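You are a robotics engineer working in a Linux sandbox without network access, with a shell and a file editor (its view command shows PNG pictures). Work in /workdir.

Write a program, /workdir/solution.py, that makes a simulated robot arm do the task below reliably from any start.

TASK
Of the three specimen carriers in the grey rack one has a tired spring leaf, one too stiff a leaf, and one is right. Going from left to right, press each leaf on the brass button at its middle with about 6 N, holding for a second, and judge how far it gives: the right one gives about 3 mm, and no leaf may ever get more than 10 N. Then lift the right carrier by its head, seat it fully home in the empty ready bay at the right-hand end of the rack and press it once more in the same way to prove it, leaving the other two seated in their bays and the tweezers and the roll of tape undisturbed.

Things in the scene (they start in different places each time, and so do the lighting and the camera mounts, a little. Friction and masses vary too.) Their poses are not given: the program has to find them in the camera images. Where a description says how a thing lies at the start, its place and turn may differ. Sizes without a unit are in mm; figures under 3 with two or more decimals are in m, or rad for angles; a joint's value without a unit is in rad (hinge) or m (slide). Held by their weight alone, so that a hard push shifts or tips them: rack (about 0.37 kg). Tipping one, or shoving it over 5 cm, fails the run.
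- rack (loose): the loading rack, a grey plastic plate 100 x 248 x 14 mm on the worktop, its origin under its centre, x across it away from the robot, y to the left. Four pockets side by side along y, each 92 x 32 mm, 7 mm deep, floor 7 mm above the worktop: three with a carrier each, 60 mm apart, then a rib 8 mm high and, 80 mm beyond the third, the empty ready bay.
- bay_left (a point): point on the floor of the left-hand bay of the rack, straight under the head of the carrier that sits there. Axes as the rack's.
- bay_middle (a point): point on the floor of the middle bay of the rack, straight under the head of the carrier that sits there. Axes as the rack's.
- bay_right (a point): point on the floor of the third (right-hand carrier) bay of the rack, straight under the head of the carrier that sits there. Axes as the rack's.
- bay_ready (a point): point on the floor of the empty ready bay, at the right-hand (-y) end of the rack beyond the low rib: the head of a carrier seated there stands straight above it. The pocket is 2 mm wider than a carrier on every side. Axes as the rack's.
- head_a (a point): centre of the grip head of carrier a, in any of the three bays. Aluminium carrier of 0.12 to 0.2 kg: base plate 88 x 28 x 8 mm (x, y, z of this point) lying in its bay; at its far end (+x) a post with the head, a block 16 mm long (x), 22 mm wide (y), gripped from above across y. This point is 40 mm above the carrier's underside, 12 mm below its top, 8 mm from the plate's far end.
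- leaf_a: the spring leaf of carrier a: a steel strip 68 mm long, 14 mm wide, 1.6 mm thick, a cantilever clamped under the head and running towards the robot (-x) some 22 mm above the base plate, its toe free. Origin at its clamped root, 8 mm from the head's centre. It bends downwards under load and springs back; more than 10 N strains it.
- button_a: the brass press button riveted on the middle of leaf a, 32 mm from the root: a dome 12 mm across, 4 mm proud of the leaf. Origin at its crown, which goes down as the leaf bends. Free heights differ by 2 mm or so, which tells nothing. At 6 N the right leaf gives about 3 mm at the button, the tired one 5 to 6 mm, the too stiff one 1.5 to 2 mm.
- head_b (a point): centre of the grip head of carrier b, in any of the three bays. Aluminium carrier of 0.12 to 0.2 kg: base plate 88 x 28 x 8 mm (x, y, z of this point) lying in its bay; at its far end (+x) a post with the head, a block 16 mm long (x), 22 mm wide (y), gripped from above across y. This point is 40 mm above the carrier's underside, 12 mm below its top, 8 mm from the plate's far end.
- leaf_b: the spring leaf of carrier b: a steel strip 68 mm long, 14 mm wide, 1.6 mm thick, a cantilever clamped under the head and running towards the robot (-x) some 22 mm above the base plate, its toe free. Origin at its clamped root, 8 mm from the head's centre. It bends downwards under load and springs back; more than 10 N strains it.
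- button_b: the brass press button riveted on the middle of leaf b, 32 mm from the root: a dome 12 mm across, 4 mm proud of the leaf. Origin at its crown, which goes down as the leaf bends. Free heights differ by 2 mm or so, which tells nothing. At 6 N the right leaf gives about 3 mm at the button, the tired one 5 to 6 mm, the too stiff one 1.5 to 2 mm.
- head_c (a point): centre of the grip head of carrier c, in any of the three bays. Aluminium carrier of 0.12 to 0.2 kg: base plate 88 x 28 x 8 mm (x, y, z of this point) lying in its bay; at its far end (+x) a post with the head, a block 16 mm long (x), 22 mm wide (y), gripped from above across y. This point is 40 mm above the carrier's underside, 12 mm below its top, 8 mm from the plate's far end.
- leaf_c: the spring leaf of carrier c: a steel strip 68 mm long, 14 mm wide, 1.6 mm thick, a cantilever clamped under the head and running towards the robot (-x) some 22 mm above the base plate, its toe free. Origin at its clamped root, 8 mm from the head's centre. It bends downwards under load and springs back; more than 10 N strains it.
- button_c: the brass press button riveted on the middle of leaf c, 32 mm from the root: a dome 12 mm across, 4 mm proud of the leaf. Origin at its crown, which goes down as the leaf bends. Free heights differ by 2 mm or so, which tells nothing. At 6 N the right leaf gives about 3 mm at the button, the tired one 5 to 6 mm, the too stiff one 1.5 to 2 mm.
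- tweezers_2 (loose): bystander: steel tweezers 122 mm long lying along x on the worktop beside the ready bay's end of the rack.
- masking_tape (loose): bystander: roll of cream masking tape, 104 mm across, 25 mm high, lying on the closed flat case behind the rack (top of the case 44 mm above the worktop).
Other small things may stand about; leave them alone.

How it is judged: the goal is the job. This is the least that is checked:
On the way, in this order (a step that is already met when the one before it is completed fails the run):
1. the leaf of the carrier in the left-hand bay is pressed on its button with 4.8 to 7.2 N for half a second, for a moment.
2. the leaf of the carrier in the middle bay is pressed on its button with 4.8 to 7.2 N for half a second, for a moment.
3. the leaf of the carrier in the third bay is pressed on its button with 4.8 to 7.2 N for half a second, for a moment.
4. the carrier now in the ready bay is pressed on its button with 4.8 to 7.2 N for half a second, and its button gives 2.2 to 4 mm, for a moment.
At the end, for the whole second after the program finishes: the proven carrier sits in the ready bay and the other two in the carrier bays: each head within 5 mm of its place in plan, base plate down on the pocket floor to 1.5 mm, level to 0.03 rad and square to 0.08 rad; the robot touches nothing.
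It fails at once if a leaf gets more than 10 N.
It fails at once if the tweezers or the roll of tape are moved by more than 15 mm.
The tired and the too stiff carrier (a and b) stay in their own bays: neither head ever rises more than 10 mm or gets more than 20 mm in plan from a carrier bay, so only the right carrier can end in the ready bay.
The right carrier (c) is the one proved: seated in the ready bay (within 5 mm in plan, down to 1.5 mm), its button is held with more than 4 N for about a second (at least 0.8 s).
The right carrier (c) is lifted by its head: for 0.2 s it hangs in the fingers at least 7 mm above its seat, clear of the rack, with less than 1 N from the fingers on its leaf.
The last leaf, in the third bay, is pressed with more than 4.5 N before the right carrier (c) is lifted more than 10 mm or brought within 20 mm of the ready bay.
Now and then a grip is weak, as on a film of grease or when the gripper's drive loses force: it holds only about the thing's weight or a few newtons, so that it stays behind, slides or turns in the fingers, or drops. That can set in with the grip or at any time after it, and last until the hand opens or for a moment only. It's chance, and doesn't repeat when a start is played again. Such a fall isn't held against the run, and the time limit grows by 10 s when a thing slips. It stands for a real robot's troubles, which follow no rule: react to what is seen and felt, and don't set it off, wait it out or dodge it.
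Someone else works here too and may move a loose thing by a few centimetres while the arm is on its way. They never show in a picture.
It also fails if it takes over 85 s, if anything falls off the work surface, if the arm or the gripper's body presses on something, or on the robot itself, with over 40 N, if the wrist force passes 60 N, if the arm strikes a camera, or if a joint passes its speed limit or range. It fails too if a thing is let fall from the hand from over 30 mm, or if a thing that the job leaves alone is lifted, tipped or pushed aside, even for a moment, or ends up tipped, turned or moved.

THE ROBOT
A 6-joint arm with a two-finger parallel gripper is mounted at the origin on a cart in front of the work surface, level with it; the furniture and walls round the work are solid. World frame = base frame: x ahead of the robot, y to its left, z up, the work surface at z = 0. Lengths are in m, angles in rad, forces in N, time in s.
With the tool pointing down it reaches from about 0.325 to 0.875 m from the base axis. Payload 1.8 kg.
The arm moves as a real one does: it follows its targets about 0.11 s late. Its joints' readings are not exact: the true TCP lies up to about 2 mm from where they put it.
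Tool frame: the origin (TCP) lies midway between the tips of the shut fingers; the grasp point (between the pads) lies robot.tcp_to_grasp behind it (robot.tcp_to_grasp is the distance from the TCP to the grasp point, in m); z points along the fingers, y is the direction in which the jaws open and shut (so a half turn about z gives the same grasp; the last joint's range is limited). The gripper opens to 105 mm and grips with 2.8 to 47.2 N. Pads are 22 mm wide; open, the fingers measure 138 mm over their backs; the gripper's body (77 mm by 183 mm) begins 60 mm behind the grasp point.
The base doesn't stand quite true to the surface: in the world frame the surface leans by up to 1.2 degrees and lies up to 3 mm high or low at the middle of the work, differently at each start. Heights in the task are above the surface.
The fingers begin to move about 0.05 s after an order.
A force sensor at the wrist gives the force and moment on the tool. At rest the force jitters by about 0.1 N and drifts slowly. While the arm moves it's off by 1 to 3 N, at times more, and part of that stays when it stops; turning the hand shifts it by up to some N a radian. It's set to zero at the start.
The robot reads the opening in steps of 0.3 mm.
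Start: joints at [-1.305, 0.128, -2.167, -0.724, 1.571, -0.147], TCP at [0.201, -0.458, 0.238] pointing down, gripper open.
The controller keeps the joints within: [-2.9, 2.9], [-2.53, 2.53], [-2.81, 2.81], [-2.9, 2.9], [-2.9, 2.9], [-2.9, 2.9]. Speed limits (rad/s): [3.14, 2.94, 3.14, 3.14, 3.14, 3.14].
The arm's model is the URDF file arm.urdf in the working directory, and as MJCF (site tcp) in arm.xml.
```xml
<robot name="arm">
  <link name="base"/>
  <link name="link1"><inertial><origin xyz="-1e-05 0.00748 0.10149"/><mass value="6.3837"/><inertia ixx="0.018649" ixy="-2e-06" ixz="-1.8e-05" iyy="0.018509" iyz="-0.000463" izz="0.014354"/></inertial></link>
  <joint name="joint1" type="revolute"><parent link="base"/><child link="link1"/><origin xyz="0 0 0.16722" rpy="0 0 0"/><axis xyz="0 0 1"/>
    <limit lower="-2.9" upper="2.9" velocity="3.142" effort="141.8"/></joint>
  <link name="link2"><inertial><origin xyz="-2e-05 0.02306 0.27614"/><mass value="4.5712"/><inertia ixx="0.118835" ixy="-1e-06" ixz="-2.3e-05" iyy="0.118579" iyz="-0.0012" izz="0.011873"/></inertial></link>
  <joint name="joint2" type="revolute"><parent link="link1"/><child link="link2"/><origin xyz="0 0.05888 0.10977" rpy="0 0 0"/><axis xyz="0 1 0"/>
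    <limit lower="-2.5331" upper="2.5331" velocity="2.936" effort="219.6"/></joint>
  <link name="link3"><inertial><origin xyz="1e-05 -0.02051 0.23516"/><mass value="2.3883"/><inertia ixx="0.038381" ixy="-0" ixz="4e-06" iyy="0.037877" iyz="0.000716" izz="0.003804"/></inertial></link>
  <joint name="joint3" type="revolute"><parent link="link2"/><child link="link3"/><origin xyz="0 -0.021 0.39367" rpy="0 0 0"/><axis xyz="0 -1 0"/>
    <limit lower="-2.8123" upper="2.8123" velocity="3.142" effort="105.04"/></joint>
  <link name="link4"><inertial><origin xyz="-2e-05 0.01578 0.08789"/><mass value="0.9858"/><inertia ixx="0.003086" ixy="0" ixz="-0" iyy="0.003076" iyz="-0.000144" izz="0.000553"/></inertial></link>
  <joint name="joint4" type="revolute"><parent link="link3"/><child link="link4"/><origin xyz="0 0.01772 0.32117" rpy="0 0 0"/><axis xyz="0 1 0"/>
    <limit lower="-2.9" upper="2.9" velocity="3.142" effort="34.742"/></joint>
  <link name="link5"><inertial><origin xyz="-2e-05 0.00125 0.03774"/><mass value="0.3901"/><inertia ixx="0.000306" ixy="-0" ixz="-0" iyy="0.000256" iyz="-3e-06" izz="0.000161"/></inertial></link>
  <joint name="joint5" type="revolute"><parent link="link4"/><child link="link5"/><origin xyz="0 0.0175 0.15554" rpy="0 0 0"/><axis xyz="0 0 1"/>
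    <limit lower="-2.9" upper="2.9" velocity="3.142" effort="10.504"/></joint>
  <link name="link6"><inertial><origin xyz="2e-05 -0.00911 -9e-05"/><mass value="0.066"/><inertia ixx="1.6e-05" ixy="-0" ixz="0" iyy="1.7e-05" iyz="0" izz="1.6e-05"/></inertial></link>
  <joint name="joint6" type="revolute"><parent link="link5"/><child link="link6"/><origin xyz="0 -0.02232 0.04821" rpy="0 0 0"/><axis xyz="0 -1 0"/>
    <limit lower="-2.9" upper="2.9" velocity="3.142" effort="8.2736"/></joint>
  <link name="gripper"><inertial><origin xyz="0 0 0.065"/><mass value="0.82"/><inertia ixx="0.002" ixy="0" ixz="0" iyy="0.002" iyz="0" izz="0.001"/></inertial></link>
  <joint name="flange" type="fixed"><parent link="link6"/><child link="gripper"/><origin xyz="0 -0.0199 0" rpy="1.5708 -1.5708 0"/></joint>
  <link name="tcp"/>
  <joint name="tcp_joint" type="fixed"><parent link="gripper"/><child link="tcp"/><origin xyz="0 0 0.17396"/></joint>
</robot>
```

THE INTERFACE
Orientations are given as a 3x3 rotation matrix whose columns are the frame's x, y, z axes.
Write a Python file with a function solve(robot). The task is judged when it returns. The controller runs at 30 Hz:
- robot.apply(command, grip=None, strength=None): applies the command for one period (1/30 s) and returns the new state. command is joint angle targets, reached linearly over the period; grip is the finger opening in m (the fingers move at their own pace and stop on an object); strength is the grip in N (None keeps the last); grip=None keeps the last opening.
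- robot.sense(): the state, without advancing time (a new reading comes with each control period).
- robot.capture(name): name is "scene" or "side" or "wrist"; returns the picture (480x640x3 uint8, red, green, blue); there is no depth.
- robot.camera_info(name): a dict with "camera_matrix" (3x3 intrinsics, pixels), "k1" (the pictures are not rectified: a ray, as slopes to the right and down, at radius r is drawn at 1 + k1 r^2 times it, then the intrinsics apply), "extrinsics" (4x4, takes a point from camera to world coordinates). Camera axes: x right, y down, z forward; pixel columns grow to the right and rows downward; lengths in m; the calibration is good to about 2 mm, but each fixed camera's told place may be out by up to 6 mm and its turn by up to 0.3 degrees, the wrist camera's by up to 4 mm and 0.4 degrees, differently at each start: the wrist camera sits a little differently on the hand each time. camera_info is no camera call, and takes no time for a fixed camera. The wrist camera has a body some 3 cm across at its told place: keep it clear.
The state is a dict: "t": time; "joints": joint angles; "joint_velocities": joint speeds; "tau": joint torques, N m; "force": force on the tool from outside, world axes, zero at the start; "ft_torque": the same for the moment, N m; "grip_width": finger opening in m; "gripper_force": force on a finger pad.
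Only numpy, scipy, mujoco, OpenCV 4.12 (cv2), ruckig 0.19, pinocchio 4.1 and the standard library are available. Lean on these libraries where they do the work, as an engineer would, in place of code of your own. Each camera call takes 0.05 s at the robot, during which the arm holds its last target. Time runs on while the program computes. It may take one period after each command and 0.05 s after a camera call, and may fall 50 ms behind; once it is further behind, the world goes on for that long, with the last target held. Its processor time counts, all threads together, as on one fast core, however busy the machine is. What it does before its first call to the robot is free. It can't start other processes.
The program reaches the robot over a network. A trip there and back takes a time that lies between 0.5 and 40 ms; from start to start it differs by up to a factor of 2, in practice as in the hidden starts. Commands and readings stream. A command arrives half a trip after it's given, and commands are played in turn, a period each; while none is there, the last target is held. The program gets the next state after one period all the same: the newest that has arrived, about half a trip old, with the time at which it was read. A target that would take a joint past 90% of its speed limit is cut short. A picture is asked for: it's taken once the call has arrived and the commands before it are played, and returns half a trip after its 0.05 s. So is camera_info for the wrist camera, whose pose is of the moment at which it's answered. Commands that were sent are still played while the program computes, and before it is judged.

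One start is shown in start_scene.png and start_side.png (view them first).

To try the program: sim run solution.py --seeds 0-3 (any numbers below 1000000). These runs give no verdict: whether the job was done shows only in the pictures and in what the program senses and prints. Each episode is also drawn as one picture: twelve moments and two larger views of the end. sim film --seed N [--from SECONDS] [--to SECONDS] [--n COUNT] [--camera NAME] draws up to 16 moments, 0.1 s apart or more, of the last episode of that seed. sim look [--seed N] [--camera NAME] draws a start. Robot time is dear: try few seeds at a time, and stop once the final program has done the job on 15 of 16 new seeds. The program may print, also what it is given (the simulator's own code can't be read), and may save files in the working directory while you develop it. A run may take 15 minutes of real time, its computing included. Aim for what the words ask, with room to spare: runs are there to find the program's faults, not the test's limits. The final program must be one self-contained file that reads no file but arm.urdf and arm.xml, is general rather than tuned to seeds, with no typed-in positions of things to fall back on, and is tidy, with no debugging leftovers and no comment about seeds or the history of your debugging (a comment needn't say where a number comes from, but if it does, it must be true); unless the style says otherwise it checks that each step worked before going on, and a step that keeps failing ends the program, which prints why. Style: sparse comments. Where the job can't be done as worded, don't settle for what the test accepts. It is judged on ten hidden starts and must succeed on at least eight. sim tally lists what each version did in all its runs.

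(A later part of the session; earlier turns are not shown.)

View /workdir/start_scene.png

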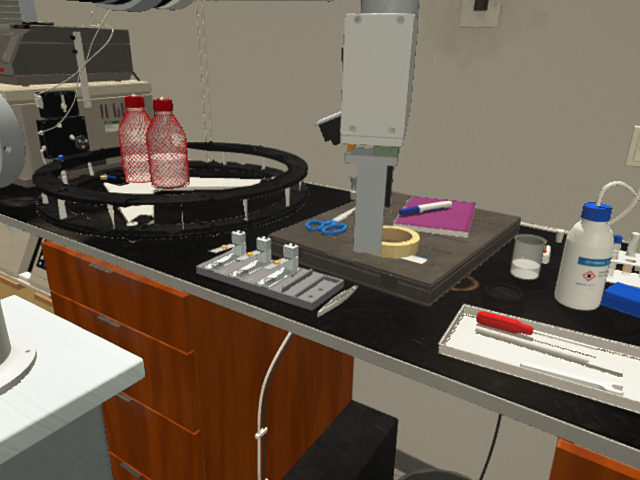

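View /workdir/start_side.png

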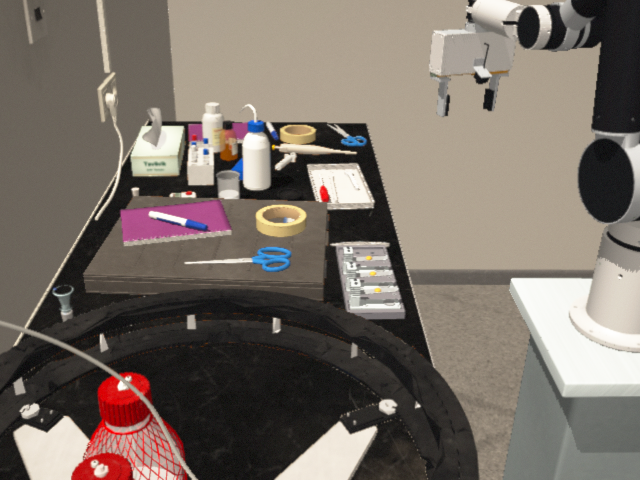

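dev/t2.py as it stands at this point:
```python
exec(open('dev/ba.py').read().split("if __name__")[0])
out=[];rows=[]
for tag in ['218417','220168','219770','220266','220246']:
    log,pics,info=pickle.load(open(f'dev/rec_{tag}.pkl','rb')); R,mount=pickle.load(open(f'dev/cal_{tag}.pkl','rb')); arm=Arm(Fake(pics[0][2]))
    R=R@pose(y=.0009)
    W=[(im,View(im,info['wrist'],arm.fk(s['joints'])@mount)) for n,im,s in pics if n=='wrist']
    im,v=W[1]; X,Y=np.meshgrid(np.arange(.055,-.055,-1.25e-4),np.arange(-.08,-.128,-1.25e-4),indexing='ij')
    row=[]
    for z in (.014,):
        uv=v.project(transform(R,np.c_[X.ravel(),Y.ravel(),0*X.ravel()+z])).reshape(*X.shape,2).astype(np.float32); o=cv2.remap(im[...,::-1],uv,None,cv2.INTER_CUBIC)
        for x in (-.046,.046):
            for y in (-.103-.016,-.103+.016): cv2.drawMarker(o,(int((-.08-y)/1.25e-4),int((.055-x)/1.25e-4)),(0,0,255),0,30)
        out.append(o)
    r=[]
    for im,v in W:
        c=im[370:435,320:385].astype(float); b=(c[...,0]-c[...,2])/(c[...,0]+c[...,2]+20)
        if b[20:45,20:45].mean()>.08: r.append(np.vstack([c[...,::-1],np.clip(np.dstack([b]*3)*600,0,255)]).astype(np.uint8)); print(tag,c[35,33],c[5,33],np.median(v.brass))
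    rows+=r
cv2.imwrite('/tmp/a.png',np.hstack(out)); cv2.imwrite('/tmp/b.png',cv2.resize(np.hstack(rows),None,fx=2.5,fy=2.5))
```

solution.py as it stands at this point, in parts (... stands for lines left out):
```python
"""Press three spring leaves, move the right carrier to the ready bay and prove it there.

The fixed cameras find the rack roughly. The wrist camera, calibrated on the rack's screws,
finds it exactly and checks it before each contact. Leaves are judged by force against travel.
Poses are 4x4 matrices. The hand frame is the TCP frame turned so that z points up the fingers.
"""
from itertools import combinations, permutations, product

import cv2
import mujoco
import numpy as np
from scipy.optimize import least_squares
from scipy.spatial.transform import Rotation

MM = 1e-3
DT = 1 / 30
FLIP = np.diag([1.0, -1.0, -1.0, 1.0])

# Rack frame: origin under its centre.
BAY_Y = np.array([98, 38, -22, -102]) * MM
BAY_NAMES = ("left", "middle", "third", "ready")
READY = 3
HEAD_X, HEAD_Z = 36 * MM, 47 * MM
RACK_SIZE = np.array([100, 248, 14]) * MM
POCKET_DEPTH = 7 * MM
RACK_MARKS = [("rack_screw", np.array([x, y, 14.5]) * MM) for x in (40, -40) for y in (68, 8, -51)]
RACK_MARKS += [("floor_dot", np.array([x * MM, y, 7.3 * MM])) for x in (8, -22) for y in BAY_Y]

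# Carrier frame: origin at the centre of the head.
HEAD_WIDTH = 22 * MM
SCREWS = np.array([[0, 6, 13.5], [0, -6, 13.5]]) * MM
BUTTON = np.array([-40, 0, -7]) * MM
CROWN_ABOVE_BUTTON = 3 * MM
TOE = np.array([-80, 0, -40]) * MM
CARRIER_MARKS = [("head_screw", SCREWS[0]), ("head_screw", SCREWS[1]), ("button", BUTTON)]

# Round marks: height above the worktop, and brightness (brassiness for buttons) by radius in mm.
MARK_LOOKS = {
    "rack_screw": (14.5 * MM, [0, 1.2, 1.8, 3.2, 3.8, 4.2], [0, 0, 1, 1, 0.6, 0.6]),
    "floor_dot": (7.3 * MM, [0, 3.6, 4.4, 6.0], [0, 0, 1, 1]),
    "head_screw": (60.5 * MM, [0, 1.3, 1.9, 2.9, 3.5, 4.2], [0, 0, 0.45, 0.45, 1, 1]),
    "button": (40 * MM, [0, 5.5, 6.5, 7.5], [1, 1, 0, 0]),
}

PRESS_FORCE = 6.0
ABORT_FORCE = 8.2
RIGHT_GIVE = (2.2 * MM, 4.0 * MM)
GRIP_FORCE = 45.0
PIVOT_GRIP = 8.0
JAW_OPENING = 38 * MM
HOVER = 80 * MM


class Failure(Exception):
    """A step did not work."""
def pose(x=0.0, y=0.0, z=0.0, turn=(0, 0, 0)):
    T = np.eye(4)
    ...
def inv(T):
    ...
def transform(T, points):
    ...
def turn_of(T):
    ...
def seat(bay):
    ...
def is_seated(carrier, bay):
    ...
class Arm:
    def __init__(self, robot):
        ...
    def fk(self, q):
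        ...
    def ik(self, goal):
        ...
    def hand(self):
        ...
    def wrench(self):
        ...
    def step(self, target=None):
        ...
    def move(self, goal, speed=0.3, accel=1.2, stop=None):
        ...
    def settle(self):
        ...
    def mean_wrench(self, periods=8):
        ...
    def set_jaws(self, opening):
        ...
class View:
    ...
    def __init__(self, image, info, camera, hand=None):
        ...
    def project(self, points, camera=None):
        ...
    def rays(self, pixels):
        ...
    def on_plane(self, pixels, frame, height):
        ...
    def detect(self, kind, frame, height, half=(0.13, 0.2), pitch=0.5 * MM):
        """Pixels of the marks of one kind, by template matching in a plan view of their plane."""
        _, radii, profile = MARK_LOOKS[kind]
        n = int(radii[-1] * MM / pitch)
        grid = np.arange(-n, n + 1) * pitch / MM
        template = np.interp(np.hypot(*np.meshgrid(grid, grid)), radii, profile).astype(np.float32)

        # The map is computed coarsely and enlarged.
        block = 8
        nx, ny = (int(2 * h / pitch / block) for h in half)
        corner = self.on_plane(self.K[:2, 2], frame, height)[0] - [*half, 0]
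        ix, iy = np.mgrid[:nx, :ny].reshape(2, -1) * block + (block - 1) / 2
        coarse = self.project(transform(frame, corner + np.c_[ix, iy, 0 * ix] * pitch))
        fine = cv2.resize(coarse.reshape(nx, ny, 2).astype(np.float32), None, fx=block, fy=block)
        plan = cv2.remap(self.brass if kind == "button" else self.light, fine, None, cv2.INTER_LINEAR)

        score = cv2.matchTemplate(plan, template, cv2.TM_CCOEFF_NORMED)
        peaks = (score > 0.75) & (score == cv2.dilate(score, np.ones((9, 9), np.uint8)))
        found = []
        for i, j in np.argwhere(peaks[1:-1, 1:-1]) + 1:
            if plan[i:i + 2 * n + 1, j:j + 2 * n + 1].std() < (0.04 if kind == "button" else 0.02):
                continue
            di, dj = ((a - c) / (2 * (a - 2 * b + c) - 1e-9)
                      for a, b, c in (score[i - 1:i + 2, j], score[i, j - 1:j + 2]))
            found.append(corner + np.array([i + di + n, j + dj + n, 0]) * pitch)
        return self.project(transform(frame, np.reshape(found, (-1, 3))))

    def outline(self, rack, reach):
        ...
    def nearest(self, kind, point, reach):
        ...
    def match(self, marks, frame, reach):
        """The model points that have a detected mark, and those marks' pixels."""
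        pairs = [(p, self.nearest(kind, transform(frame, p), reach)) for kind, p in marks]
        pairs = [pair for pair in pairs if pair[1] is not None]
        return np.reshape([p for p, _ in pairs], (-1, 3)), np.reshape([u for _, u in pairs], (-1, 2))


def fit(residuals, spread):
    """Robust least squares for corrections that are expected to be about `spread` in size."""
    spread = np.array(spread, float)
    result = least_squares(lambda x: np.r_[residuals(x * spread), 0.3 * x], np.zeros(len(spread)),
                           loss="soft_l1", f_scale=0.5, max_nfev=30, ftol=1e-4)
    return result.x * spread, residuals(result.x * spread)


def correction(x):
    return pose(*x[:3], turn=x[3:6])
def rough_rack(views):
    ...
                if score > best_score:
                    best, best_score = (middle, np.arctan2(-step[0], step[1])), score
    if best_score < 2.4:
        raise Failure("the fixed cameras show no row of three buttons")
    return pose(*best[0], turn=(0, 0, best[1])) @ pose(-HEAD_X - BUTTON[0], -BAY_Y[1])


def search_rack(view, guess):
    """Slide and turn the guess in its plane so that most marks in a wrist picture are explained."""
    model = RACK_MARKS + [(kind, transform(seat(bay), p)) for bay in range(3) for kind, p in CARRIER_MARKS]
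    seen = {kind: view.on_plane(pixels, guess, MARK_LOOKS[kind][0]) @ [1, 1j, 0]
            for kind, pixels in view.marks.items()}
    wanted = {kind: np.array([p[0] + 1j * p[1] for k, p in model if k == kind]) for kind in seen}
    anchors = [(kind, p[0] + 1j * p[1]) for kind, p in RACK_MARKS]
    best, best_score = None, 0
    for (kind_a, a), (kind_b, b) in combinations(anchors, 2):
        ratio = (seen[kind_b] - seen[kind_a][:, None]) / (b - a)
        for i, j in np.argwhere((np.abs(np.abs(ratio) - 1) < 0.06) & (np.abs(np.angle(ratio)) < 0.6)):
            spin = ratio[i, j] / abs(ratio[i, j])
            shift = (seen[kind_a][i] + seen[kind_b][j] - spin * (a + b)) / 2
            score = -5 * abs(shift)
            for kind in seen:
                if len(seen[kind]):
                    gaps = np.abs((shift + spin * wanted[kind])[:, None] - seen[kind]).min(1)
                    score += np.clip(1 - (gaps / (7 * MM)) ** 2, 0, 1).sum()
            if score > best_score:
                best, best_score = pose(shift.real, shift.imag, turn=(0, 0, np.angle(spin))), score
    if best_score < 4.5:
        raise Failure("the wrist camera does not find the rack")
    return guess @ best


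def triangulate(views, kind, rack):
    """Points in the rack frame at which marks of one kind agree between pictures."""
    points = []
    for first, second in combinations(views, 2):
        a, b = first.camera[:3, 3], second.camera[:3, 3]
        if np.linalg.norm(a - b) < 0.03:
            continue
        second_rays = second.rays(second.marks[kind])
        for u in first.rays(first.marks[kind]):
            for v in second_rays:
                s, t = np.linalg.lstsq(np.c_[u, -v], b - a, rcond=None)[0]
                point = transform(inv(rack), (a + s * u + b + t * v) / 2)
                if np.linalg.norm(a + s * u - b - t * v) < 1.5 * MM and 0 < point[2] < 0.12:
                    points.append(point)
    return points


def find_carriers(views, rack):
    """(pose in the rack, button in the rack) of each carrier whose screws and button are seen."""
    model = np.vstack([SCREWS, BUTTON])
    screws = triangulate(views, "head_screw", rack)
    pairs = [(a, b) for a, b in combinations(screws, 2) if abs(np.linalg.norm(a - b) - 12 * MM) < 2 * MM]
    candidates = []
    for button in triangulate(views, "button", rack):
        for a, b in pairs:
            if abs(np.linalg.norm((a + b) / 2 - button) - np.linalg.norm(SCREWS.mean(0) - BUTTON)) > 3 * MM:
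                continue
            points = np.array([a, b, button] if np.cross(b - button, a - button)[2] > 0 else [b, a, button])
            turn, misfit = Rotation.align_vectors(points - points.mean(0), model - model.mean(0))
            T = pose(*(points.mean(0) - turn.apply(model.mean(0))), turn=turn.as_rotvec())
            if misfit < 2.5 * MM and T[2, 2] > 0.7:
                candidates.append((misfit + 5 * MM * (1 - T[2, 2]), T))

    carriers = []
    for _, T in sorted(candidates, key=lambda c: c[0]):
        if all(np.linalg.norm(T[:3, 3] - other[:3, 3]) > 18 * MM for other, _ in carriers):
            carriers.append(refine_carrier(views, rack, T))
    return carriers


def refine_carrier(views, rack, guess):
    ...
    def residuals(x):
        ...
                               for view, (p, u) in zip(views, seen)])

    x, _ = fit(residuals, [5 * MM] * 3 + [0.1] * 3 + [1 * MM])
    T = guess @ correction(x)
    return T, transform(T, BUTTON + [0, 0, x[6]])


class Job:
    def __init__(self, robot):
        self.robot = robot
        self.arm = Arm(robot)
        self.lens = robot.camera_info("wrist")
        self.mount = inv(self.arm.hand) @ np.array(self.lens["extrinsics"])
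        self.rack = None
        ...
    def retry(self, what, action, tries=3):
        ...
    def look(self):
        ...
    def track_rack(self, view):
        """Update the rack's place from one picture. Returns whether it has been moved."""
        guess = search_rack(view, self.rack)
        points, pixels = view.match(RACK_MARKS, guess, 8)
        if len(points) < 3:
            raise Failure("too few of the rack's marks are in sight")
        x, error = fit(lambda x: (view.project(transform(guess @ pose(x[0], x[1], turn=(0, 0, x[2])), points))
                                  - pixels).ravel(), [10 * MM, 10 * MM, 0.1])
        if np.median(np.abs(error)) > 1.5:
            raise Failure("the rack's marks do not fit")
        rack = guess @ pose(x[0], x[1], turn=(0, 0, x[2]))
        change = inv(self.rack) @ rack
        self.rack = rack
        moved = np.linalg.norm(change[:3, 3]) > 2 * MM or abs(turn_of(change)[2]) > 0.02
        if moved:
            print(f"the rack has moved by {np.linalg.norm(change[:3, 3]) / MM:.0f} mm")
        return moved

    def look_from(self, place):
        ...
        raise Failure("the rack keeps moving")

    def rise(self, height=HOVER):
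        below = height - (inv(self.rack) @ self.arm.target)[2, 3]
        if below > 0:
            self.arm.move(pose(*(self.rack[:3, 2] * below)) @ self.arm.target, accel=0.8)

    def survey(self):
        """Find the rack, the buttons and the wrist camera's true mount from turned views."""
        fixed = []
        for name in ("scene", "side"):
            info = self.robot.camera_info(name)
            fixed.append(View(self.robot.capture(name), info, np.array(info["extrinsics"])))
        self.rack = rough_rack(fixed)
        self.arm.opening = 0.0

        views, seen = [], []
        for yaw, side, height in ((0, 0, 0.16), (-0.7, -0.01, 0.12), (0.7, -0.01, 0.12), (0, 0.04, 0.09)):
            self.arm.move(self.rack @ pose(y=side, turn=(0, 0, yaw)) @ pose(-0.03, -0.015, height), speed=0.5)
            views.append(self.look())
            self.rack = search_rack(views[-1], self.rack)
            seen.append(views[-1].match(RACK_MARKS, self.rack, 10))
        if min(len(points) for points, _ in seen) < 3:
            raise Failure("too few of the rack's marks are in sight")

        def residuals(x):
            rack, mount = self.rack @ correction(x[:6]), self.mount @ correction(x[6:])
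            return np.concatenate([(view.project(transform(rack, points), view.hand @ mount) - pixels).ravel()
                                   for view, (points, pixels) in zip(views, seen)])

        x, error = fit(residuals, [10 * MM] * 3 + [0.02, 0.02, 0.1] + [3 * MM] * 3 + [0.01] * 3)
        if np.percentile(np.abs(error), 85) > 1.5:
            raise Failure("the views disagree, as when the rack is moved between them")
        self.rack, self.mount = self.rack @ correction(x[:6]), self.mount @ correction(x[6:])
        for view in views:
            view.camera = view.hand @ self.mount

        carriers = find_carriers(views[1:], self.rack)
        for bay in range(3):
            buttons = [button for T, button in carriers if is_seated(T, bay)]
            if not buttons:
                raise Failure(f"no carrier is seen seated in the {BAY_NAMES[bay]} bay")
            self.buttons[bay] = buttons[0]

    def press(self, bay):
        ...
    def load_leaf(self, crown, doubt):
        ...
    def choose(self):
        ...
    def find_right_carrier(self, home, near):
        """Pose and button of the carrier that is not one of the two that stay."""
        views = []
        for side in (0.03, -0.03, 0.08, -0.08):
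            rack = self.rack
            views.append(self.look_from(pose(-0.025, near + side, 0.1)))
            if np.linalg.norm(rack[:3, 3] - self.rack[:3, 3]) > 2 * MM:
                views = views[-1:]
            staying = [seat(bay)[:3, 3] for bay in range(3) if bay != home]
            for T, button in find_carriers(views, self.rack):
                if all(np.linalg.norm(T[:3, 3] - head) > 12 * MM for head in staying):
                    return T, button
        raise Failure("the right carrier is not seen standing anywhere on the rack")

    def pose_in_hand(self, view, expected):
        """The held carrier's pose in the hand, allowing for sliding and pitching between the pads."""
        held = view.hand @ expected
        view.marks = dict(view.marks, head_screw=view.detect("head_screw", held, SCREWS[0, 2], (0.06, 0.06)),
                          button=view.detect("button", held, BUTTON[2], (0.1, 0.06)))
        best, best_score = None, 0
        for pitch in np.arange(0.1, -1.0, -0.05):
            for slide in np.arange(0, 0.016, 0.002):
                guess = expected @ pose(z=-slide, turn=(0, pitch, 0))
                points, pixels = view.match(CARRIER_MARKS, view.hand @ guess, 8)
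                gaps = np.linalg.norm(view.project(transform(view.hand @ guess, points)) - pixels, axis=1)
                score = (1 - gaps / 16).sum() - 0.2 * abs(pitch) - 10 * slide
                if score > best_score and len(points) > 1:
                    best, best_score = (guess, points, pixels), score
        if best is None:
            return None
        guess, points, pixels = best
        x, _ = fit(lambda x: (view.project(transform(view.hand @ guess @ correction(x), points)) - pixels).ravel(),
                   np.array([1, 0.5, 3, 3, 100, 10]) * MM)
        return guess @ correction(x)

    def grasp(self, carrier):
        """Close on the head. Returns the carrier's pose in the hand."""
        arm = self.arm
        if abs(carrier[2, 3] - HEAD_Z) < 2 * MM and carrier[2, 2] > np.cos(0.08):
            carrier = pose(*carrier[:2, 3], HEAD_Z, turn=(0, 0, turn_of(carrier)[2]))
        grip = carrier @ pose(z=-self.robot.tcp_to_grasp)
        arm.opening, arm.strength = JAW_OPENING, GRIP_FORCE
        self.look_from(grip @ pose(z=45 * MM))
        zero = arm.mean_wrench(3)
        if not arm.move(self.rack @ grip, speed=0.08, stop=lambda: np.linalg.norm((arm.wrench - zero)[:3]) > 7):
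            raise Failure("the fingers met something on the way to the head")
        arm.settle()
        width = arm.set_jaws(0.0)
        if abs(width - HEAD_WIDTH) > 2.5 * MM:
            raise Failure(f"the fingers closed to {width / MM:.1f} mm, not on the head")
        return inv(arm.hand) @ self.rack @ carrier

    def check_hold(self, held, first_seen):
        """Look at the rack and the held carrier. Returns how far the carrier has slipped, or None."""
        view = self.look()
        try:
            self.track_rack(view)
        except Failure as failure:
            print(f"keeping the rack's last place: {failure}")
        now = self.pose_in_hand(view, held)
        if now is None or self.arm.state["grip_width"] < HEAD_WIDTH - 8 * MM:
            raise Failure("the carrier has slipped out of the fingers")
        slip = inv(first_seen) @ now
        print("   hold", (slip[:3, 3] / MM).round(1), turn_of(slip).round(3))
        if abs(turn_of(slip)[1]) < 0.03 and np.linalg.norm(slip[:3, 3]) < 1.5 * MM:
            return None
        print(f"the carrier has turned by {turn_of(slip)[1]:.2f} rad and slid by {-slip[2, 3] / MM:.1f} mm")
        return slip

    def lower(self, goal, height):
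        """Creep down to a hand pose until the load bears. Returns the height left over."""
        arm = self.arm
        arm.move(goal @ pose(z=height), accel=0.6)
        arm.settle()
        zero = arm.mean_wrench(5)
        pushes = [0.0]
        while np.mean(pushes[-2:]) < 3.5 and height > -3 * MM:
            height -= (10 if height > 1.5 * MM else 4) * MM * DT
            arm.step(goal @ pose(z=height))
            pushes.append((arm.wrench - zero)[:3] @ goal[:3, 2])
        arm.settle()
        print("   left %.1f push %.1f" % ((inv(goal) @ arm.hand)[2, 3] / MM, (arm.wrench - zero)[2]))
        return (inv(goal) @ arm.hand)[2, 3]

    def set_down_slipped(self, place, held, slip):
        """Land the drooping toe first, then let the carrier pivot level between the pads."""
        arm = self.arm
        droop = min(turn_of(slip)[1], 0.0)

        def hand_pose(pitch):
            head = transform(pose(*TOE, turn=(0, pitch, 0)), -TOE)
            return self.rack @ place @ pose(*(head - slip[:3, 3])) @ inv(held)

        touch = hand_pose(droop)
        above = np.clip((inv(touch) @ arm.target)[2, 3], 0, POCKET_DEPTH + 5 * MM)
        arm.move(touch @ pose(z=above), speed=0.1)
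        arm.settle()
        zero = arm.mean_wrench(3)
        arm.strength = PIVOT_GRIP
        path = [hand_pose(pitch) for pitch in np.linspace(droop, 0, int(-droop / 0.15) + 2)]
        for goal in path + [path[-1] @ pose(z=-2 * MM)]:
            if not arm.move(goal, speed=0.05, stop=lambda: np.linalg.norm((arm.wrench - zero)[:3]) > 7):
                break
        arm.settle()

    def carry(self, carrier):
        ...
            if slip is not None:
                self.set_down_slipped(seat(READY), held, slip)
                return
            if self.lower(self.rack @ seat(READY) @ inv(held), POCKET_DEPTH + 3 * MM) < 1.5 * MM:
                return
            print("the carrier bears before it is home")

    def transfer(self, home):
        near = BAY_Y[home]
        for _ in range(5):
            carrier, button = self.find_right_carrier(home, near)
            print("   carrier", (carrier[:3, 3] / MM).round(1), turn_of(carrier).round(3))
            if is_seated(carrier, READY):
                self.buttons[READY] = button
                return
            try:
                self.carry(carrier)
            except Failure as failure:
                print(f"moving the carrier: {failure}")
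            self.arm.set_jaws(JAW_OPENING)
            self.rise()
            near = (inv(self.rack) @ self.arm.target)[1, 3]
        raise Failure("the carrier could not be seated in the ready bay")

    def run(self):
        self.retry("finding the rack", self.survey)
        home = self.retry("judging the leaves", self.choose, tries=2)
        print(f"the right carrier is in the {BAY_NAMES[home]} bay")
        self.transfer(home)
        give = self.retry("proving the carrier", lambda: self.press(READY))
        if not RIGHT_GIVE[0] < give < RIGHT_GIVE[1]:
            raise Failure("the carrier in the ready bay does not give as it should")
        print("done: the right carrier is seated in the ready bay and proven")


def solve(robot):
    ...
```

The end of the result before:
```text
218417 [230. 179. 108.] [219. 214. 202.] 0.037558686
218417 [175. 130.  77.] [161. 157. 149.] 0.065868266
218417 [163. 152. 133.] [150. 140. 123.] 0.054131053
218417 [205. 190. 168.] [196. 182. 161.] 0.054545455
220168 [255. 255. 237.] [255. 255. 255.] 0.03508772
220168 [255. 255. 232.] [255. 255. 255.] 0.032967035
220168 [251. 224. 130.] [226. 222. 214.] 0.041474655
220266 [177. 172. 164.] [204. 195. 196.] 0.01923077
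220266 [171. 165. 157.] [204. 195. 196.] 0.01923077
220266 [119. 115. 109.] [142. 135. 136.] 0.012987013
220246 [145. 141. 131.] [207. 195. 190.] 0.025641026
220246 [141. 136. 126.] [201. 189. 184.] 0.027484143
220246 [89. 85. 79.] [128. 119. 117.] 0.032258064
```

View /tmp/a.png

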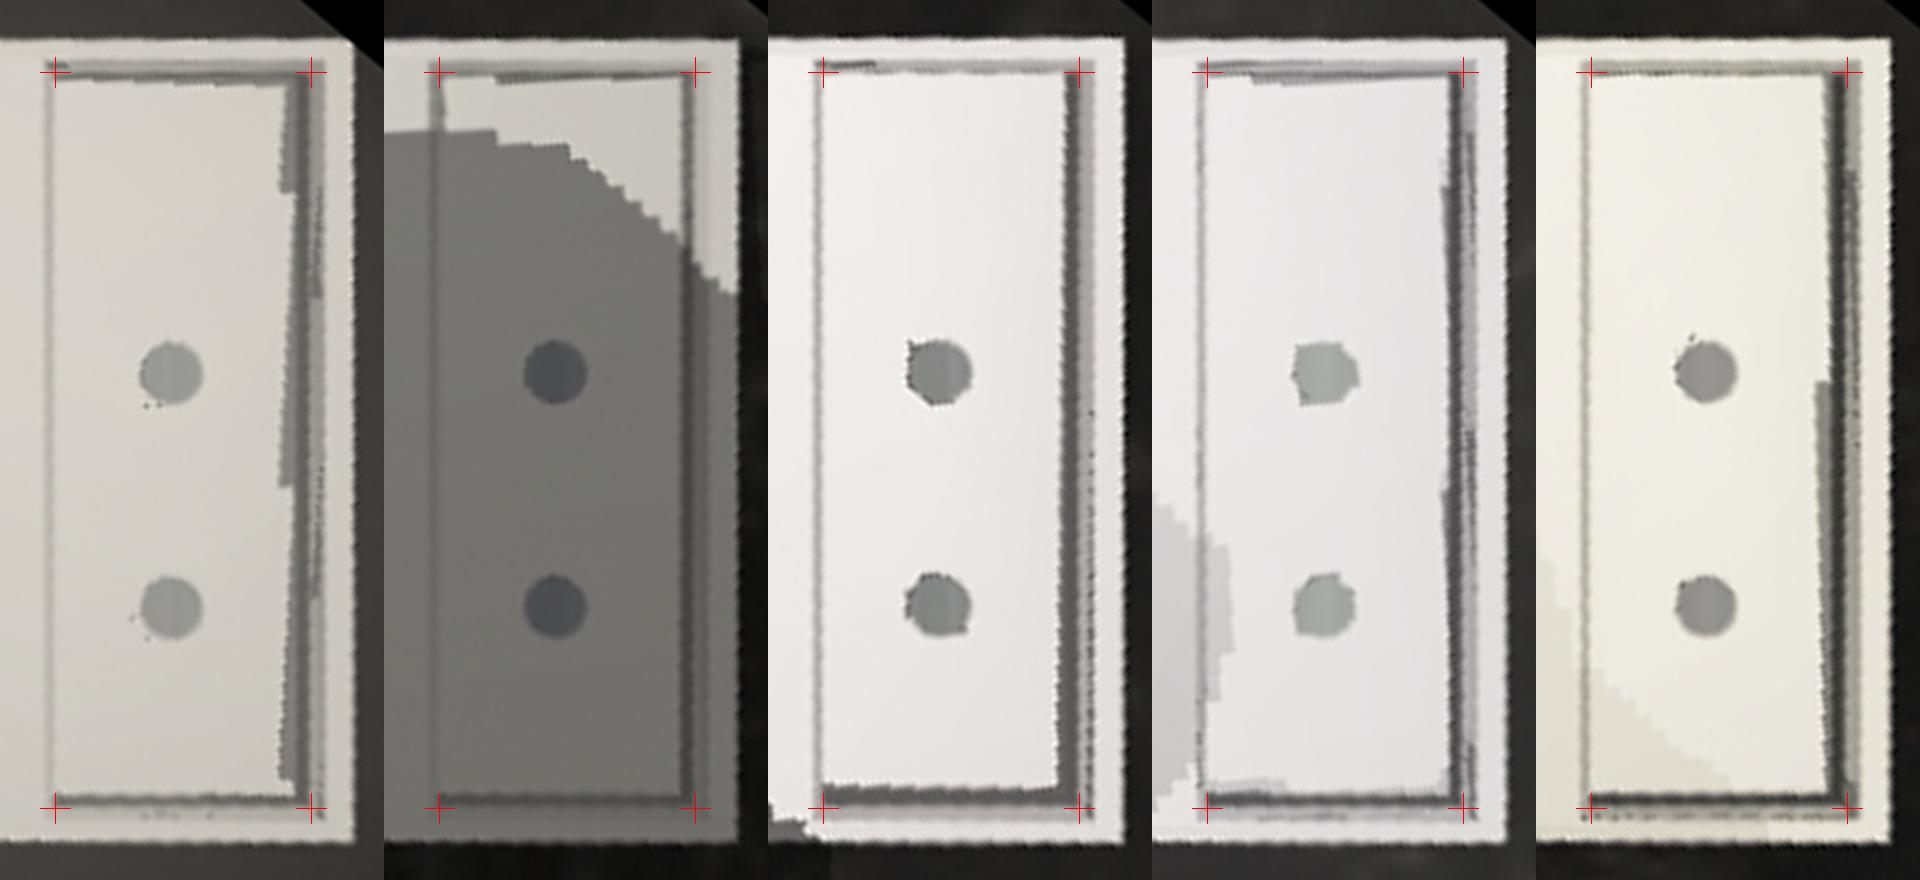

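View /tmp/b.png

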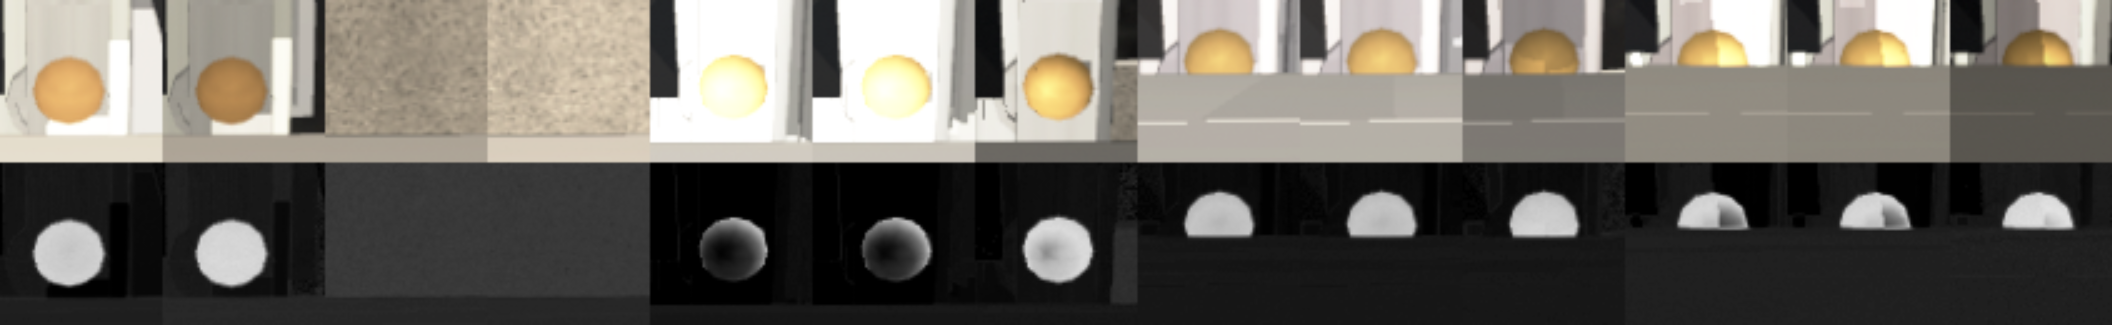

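```bash
cd /workdir; cat > dev/edit3.py <<'E'
s=open('solution.py').read()
def rep(a,b):
    global s
    assert s.count(a)==1,a
    s=s.replace(a,b)
def between(a,b,new):
    global s
    i=s.index(a); j=s.index(b,i); s=s[:i]+new+s[j:]
rep('[98, 38, -22, -102]','[97, 37, -23, -103]')
rep('(68, 8, -51)','(67, 7, -52)')
rep('[[0, 6, 13.5], [0, -6, 13.5]]','[[0, 5.8, 12.9], [0, -5.8, 12.9]]')
rep('[-40, 0, -7]','[-39.8, 0, -6]')
rep('CROWN_ABOVE_BUTTON = 3 * MM','CROWN_ABOVE_BUTTON = 3 * MM')
rep('"head_screw": (60.5 * MM','"head_screw": (60 * MM')
rep('"button": (40 * MM','"button": (41 * MM')
rep('PIVOT_GRIP = 8.0','PIVOT_GRIP = 6.0')
rep('np.linalg.norm(a - b) - 12 * MM','np.linalg.norm(a - b) - 2 * SCREWS[0, 1]')
rep('''        score = cv2.matchTemplate(plan, template, cv2.TM_CCOEFF_NORMED)
''','''        score = cv2.matchTemplate(plan, template, cv2.TM_CCOEFF_NORMED)
        if kind == "button":
            # An overexposed button is brassy only towards its rim.
            clipped = np.minimum(plan, 0.08) + 0.1 * plan
            score = np.maximum(score, cv2.matchTemplate(clipped, template, cv2.TM_CCOEFF_NORMED))
''')
rep('(0.04 if kind == "button" else 0.02)','0.025')
rep('''        return np.reshape([p for p, _ in pairs], (-1, 3)), np.reshape([u for _, u in pairs], (-1, 2))
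''','''        return np.reshape([p for p, _ in pairs], (-1, 3)), np.reshape([u for _, u in pairs], (-1, 2))

    def sight_rack(self, rack, reach):
        """Rack points, their pixels and the image directions in which those pixels are measured."""
        points, pixels, normals = self.outline(rack, reach)
        marks, spots = self.match(RACK_MARKS, rack, reach)
        return (np.vstack([points, marks, marks]), np.vstack([pixels, spots, spots]),
                np.vstack([normals, np.repeat(np.eye(2), len(marks), axis=0)]))

    def misfit(self, sighting, rack, camera=None):
        points, pixels, normals = sighting
        return ((self.project(transform(rack, points), camera) - pixels) * normals).sum(1)
''')
between('def search_rack','def triangulate','''def search_rack(view, guess):
    """Slide and turn the guess in its plane so that it best explains a wrist picture."""
    model = RACK_MARKS + [(kind, transform(seat(bay), p)) for bay in range(4) for kind, p in CARRIER_MARKS]
    model = [(kind, complex(*p[:2])) for kind, p in model]
    seen = {kind: view.on_plane(pixels, guess, MARK_LOOKS[kind][0]) @ [1, 1j, 0]
            for kind, pixels in view.marks.items()}
    spins, shifts = [1.0], [0.0]
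    for (kind_a, a), (kind_b, b) in combinations(model, 2):
        if 0.035 < abs(b - a) < 0.13 and "floor_dot" not in (kind_a, kind_b):
            ratio = (seen[kind_b] - seen[kind_a][:, None]) / (b - a)
            i, j = np.nonzero((np.abs(np.abs(ratio) - 1) < 0.06) & (np.abs(np.angle(ratio)) < 0.5))
            spin = ratio[i, j] / np.abs(ratio[i, j])
            spins.extend(spin)
            shifts.extend((seen[kind_a][i] + seen[kind_b][j] - spin * (a + b)) / 2)
    spins, shifts = np.array(spins), np.array(shifts)
    scores = -10 * np.abs(shifts)
    for kind, point in model:
        gaps = np.abs((shifts + spins * point)[:, None] - seen[kind]).min(1, initial=1)
        scores += np.clip(1 - (gaps / (6 * MM)) ** 2, 0, 1)

    # The bays look alike, so the outline decides between the best few placings.
    placings = []
    while len(placings) < 3 and scores.max() > 3:
        best = scores.argmax()
        rack = guess @ pose(shifts[best].real, shifts[best].imag, turn=(0, 0, np.angle(spins[best])))
        placings.append((scores[best] + 0.15 * len(view.outline(rack, 8)[0]), rack))
        scores[np.abs(shifts - shifts[best]) < 15 * MM] = 0
    if not placings:
        raise Failure("the wrist camera does not find the rack")
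    return max(placings, key=lambda placing: placing[0])[1]


def fit_rack(view, rack):
    """Refine the rack's place and heading on its outline and marks in one picture."""
    for reach in (9, 3):
        sighting = view.sight_rack(rack, reach)
        x, error = fit(lambda x: view.misfit(sighting, rack @ pose(*x[:2], turn=(0, 0, x[2]))),
                       [5 * MM, 5 * MM, 0.05])
        rack = rack @ pose(*x[:2], turn=(0, 0, x[2]))
    if (np.abs(error) < 1).sum() < max(15, 0.6 * len(error)):
        raise Failure("the rack's outline does not fit the picture")
    return rack


''')
between('        guess = search_rack(view, self.rack)','        change = inv(self.rack) @ rack','''        rack = fit_rack(view, search_rack(view, self.rack))
''')
between('        fixed = []\n','        carriers = find_carriers(views[1:]','''        self.arm.opening = 0.0
        views, racks = [], []
        for yaw, side, height in ((0, 0, 0.16), (-0.7, -0.01, 0.12), (0.7, -0.01, 0.12), (0, 0.04, 0.09)):
            self.arm.move(self.rack @ pose(y=side, turn=(0, 0, yaw)) @ pose(-0.03, -0.015, height), speed=0.5)
            views.append(self.look())
            self.rack = search_rack(views[-1], self.rack)
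            racks.append(self.rack)

        rack, mount = self.rack, self.mount
        for reach in (12, 5, 3):
            sightings = [view.sight_rack(T, reach) for view, T in zip(views, racks)]

            def residuals(x):
                moved_rack, moved_mount = self.rack @ correction(x[:6]), self.mount @ correction(x[6:])
                return np.concatenate([view.misfit(sighting, moved_rack, view.hand @ moved_mount)
                                       for view, sighting in zip(views, sightings)])

            x, error = fit(residuals, [10 * MM] * 3 + [0.02, 0.02, 0.1] + [2 * MM] * 3 + [0.008] * 3)
            rack, mount = self.rack @ correction(x[:6]), self.mount @ correction(x[6:])
            racks = [rack] * len(views)
            for view in views:
                view.camera = view.hand @ mount
        if min((np.abs(view.misfit(sighting, rack)) < 1).sum() for view, sighting in zip(views, sightings)) < 40:
            raise Failure("the views disagree, as when the rack is moved between them")
        self.rack, self.mount = rack, mount

''')
rep('''        rack, mount = self.rack, self.mount
        for reach''','''        for reach''')
rep('''    def survey(self):''','''    def spot_rack(self):
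        views = []
        for name in ("scene", "side"):
            info = self.robot.camera_info(name)
            views.append(View(self.robot.capture(name), info, np.array(info["extrinsics"])))
        self.rack = rough_rack(views)

    def survey(self):''')
rep('''        self.retry("finding the rack", self.survey)''','''        self.retry("spotting the rack", self.spot_rack)
        self.retry("surveying the rack", self.survey)''')
rep('pose(-0.025, near + side, 0.1)','pose(-0.025, np.clip(near, -0.06, 0.06) + side, 0.1)')
between('    def pose_in_hand','    def grasp','''    def look_at_held(self, held):
        view = self.look()
        frame = view.hand @ held
        close_up = copy(view)
        close_up.marks = {"head_screw": view.detect("head_screw", frame, SCREWS[0, 2], (0.07, 0.05)),
                          "button": view.detect("button", frame, BUTTON[2], (0.1, 0.05))}
        return view, close_up

''')
rep('from itertools','from copy import copy\nfrom itertools')
rep('''class Job:''','''def measure_slip(view, held):
    """How a carrier has slid and pitched between the pads, relative to its pose as gripped."""
    frame = view.hand @ held
    best, best_score = None, 0
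    for pitch, slide in product(np.arange(0.1, -1.0, -0.05), np.arange(0, 0.02, 0.002)):
        slip = pose(z=-slide, turn=(0, pitch, 0))
        points, pixels = view.match(CARRIER_MARKS, frame @ slip, 6)
        gaps = np.linalg.norm(view.project(transform(frame @ slip, points)) - pixels, axis=1)
        score = (1 - gaps / 12).sum() - 0.2 * abs(pitch) - 10 * slide
        if score > best_score and len(points) > 1:
            best, best_score = (slip, points, pixels), score
    if best is None:
        raise Failure("the carrier is not seen between the fingers")
    slip, points, pixels = best
    x, _ = fit(lambda x: (view.project(transform(frame @ slip @ correction(x), points)) - pixels).ravel(),
               [0.5 * MM, 0.5 * MM, 2 * MM, 0.003, 0.1, 0.01])
    return slip @ correction(x)


class Job:''')
rep('abs(carrier[2, 3] - HEAD_Z) < 2 * MM and','abs(carrier[2, 3] - HEAD_Z) < 2.5 * MM and')
rep('''        return inv(arm.hand) @ self.rack @ carrier
''','''        # The pads centre and square the head.
        held = inv(arm.hand) @ self.rack @ carrier
        return pose(held[0, 3], 0, held[2, 3], turn=(0, turn_of(held)[1], 0))
''')
between('    def check_hold','    def lower','''    def check_hold(self, held, gripped):
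        """Compare the held carrier with its picture as gripped. Returns its slip, or None."""
        view, close_up = self.look_at_held(held)
        if self.arm.state["grip_width"] < HEAD_WIDTH - 8 * MM:
            raise Failure("the carrier has slipped out of the fingers")
        shifts = {"head_screw": [], "button": []}
        for kind, point in CARRIER_MARKS:
            before = gripped.nearest(kind, transform(gripped.hand @ held, point), 8)
            now = close_up.nearest(kind, transform(view.hand @ held, point), 40 if kind == "button" else 12)
            if now is not None:
                if before is None:
                    before = view.project(transform(view.hand @ held, point))[0]
                shifts[kind].append(np.linalg.norm(now - before))
        print("   shifts", {k: np.round(v, 1) for k, v in shifts.items()})
        if min(shifts["head_screw"], default=np.inf) < 1.5 and max(shifts["button"], default=0) < 6:
            return view, None
        slip = measure_slip(close_up, held)
        print(f"the carrier has turned by {turn_of(slip)[1]:.2f} rad and slid by {-slip[2, 3] / MM:.1f} mm")
        return view, slip

''')
between('        touch = hand_pose(droop)','    def transfer','''        self.lower(hand_pose(droop), POCKET_DEPTH + 3 * MM, until=2.0)
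        zero = arm.wrench
        arm.strength = PIVOT_GRIP
        path = [hand_pose(pitch) for pitch in np.linspace(droop, 0, int(-droop / 0.25) + 2)[1:]]
        for goal in path + [path[-1] @ pose(z=-2 * MM)]:
            if not arm.move(goal, speed=0.05, accel=0.1, stop=lambda: np.linalg.norm((arm.wrench - zero)[:3]) > 7):
                break
        arm.settle()

    def carry(self, carrier):
        """Take the carrier by its head from where it stands and put it down in the ready bay."""
        arm = self.arm
        held = self.grasp(carrier)
        _, gripped = self.look_at_held(held)
        T = measure_slip(gripped, held); print("   first", (T[:3, 3] / MM).round(1), turn_of(T).round(3))
        arm.move(pose(z=12 * MM) @ arm.target, accel=0.3)
        _, slip = self.check_hold(held, gripped)
        if slip is not None:
            self.set_down_slipped(carrier, held, slip)
            raise Failure("the grip is too weak")

        over_carriers = carrier[1, 3] > BAY_Y[2] + 20 * MM
        height = max(HEAD_Z + (62 if over_carriers else 24) * MM, carrier[2, 3] + 15 * MM)
        above_bay = pose(HEAD_X, BAY_Y[READY], height) @ inv(held)
        arm.move(self.rack @ pose(*carrier[:2, 3], height, turn=(0, 0, turn_of(carrier)[2])) @ inv(held))
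        for _ in range(2):
            arm.move(self.rack @ above_bay)
            view, slip = self.check_hold(held, gripped)
            try:
                if self.track_rack(view):
                    arm.move(self.rack @ above_bay)
            except Failure as failure:
                print(f"keeping the rack's last place: {failure}")
            if slip is not None:
                self.set_down_slipped(seat(READY), held, slip)
                return
            if self.lower(self.rack @ seat(READY) @ inv(held), POCKET_DEPTH + 3 * MM) < 2.5 * MM:
                return
            print("the carrier bears before it is home")

''')
rep('def lower(self, goal, height):','def lower(self, goal, height, until=3.5):')
rep('np.mean(pushes[-2:]) < 3.5','np.mean(pushes[-2:]) < until')
rep('''        arm.move(goal @ pose(z=height), accel=0.6)
''','''        height = np.clip((inv(goal) @ arm.target)[2, 3], 0, height)
        arm.move(goal @ pose(z=height), accel=0.6)
''')
open('solution.py','w').write(s)
E
python3 dev/edit3.py
cat > dev/t3.py <<'E'
# offline: survey on recorded views, then rack tracking from true and from displaced guesses
import sys,time,pickle; sys.path.insert(0,'.')
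from solution import *
import solution as S
np.set_printoptions(precision=2,suppress=True,linewidth=160); cv2.setNumThreads(1)
rng=np.random.default_rng(0)
class Replay:
    def __init__(s,tag): s.log,s.pics,s.info=pickle.load(open(f'dev/rec_{tag}.pkl','rb')); s.i=0; s.st=s.pics[0][2]
    def sense(s): return s.st
    def apply(s,*a,**k): return s.st
    def camera_info(s,n): return s.info[n]
    def capture(s,n): p=s.pics[s.i]; assert p[0]==n; s.i+=1; s.st=p[2]; return p[1]
S.print=lambda *a:None
if __name__=='__main__':
  for tag in sys.argv[1:]:
    r=Replay(tag); j=Job(r); m0=j.mount; j.spot_rack(); R0=j.rack; t=time.time(); j.survey()
    print(tag,'rough err',(inv(j.rack)@R0)[:2,3]*1e3,turn_of(inv(j.rack)@R0)[2].round(2),'tilt',turn_of(j.rack)*1e3,'mount',(inv(m0)@j.mount)[:3,3]*1e3,turn_of(inv(m0)@j.mount)*1e3,'%.2fs'%(time.time()-t)); print('  ',[b*1e3 for b in j.buttons.values()])
    R=j.rack; o=[]
    while r.i<len(r.pics):
        j.rack=R; v=j.look(); bad=0; t=time.time()
        try: j.track_rack(v); e=inv(R)@j.rack; s='%.1f,%.1f,%.0f'%(e[0,3]*1e3,e[1,3]*1e3,turn_of(e)[2]*1e3)
        except Failure as f: s=str(f)
        t=time.time()-t
        for k in range(6):
            a=rng.uniform(0,7); j.rack=R@pose(.035*np.cos(a),.035*np.sin(a),turn=(0,0,rng.uniform(-.15,.15)))
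            try: j.track_rack(v); bad+=np.linalg.norm((inv(R)@j.rack)[:2,3])>.0015
            except Failure: bad+=10
        o.append(s+(f' BAD{bad}' if bad else ''))
    print('  ',' | '.join(o),'%.2f'%t)
E
python3 dev/t3.py 218417 220168 219770 220266 220246
```

```text
218417 rough err [8.59 4.21] 0.03 tilt [-0.73 16.2  50.2 ] mount [ 4.14 -0.66 -0.32] [ 5.31 -5.95 13.87] 0.79s
   [array([-4.18, 96.93, 40.63]), array([-3.66, 36.14, 41.47]), array([ -4.16, -22.24,  40.45])]
   -0.1,0.1,0 | -0.2,0.0,-0 | -0.1,-0.1,-1 | -0.1,0.1,-1 | 0.2,-0.1,-0 | 0.2,0.3,-1 | 0.2,0.3,-1 | 0.3,0.3,-1 | 0.1,0.1,-1 | 0.2,0.1,-0 | -0.1,0.3,-1 0.02
220168 rough err [-4.86  4.88] -0.05 tilt [ 13.99  -2.27 -52.7 ] mount [ 1.2  -2.12 -0.42] [ 4.26 -9.28  7.8 ] 0.76s
   [array([-3.69, 97.54, 40.9 ]), array([-4.33, 37.34, 40.8 ]), array([ -4.  , -22.54,  40.23])]
   -0.3,0.1,1 | -0.3,-0.0,0 | -0.3,-0.0,0 | 0.0,-0.3,-0 | 0.1,-0.1,-0 | 0.1,0.4,-1 | 0.2,0.5,-1 | 0.2,0.4,-0 | 0.2,0.1,-0 | 0.1,-0.1,-0 | 0.2,0.1,-0 0.03
219770 rough err [-1.14  0.09] -0.02 tilt [  6.12 -14.93   4.19] mount [0.93 0.94 0.2 ] [ 5.3  -4.22 14.61] 0.79s
   [array([-4.77, 97.08, 41.06]), array([-3.47, 36.28, 40.36]), array([ -4.09, -22.64,  41.02])]
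   -0.4,0.0,0 | -0.4,-0.0,1 | -0.4,-0.0,1 | -0.4,-0.0,1 | -0.4,-0.0,1 | -0.4,-0.0,1 0.03
220266 rough err [4.63 0.04] 0.02 tilt [ -2.94  14.28 -55.03] mount [1.89 1.35 0.23] [ 4.74 -8.14 16.07] 0.73s
   [array([-3.68, 96.85, 40.69]), array([-3.1 , 37.19, 41.44]), array([ -4.05, -22.26,  40.4 ])]
   -0.1,0.0,0 | -0.2,-0.1,-0 | -0.1,-0.0,-0 | -0.2,0.1,-0 | 0.1,-0.1,0 | 0.1,0.4,-0 | 0.2,0.3,-0 | 0.1,0.4,-1 | 0.2,0.2,0 | 0.1,0.0,-0 | 0.3,0.1,1 | -0.0,0.2,-1 0.02
220246 rough err [0.19 0.56] 0.01 tilt [ 15.71   4.77 -30.48] mount [0.27 3.04 0.48] [ 2.56 -6.69  9.66] 0.63s
   [array([-4.87, 96.79, 39.8 ]), array([-4.86, 38.06, 40.8 ]), array([ -4.07, -22.  ,  41.34])]
   -0.0,0.2,0 | -0.2,0.1,-1 | -0.0,0.1,-0 | -0.1,0.2,-0 | 0.1,-0.4,-1 | 0.2,0.5,-0 | 0.3,0.4,-0 | 0.2,0.4,-0 | 0.5,0.4,0 | 0.1,-0.0,-0 | 0.4,0.1,0 | 0.1,0.2,-1 0.04
```

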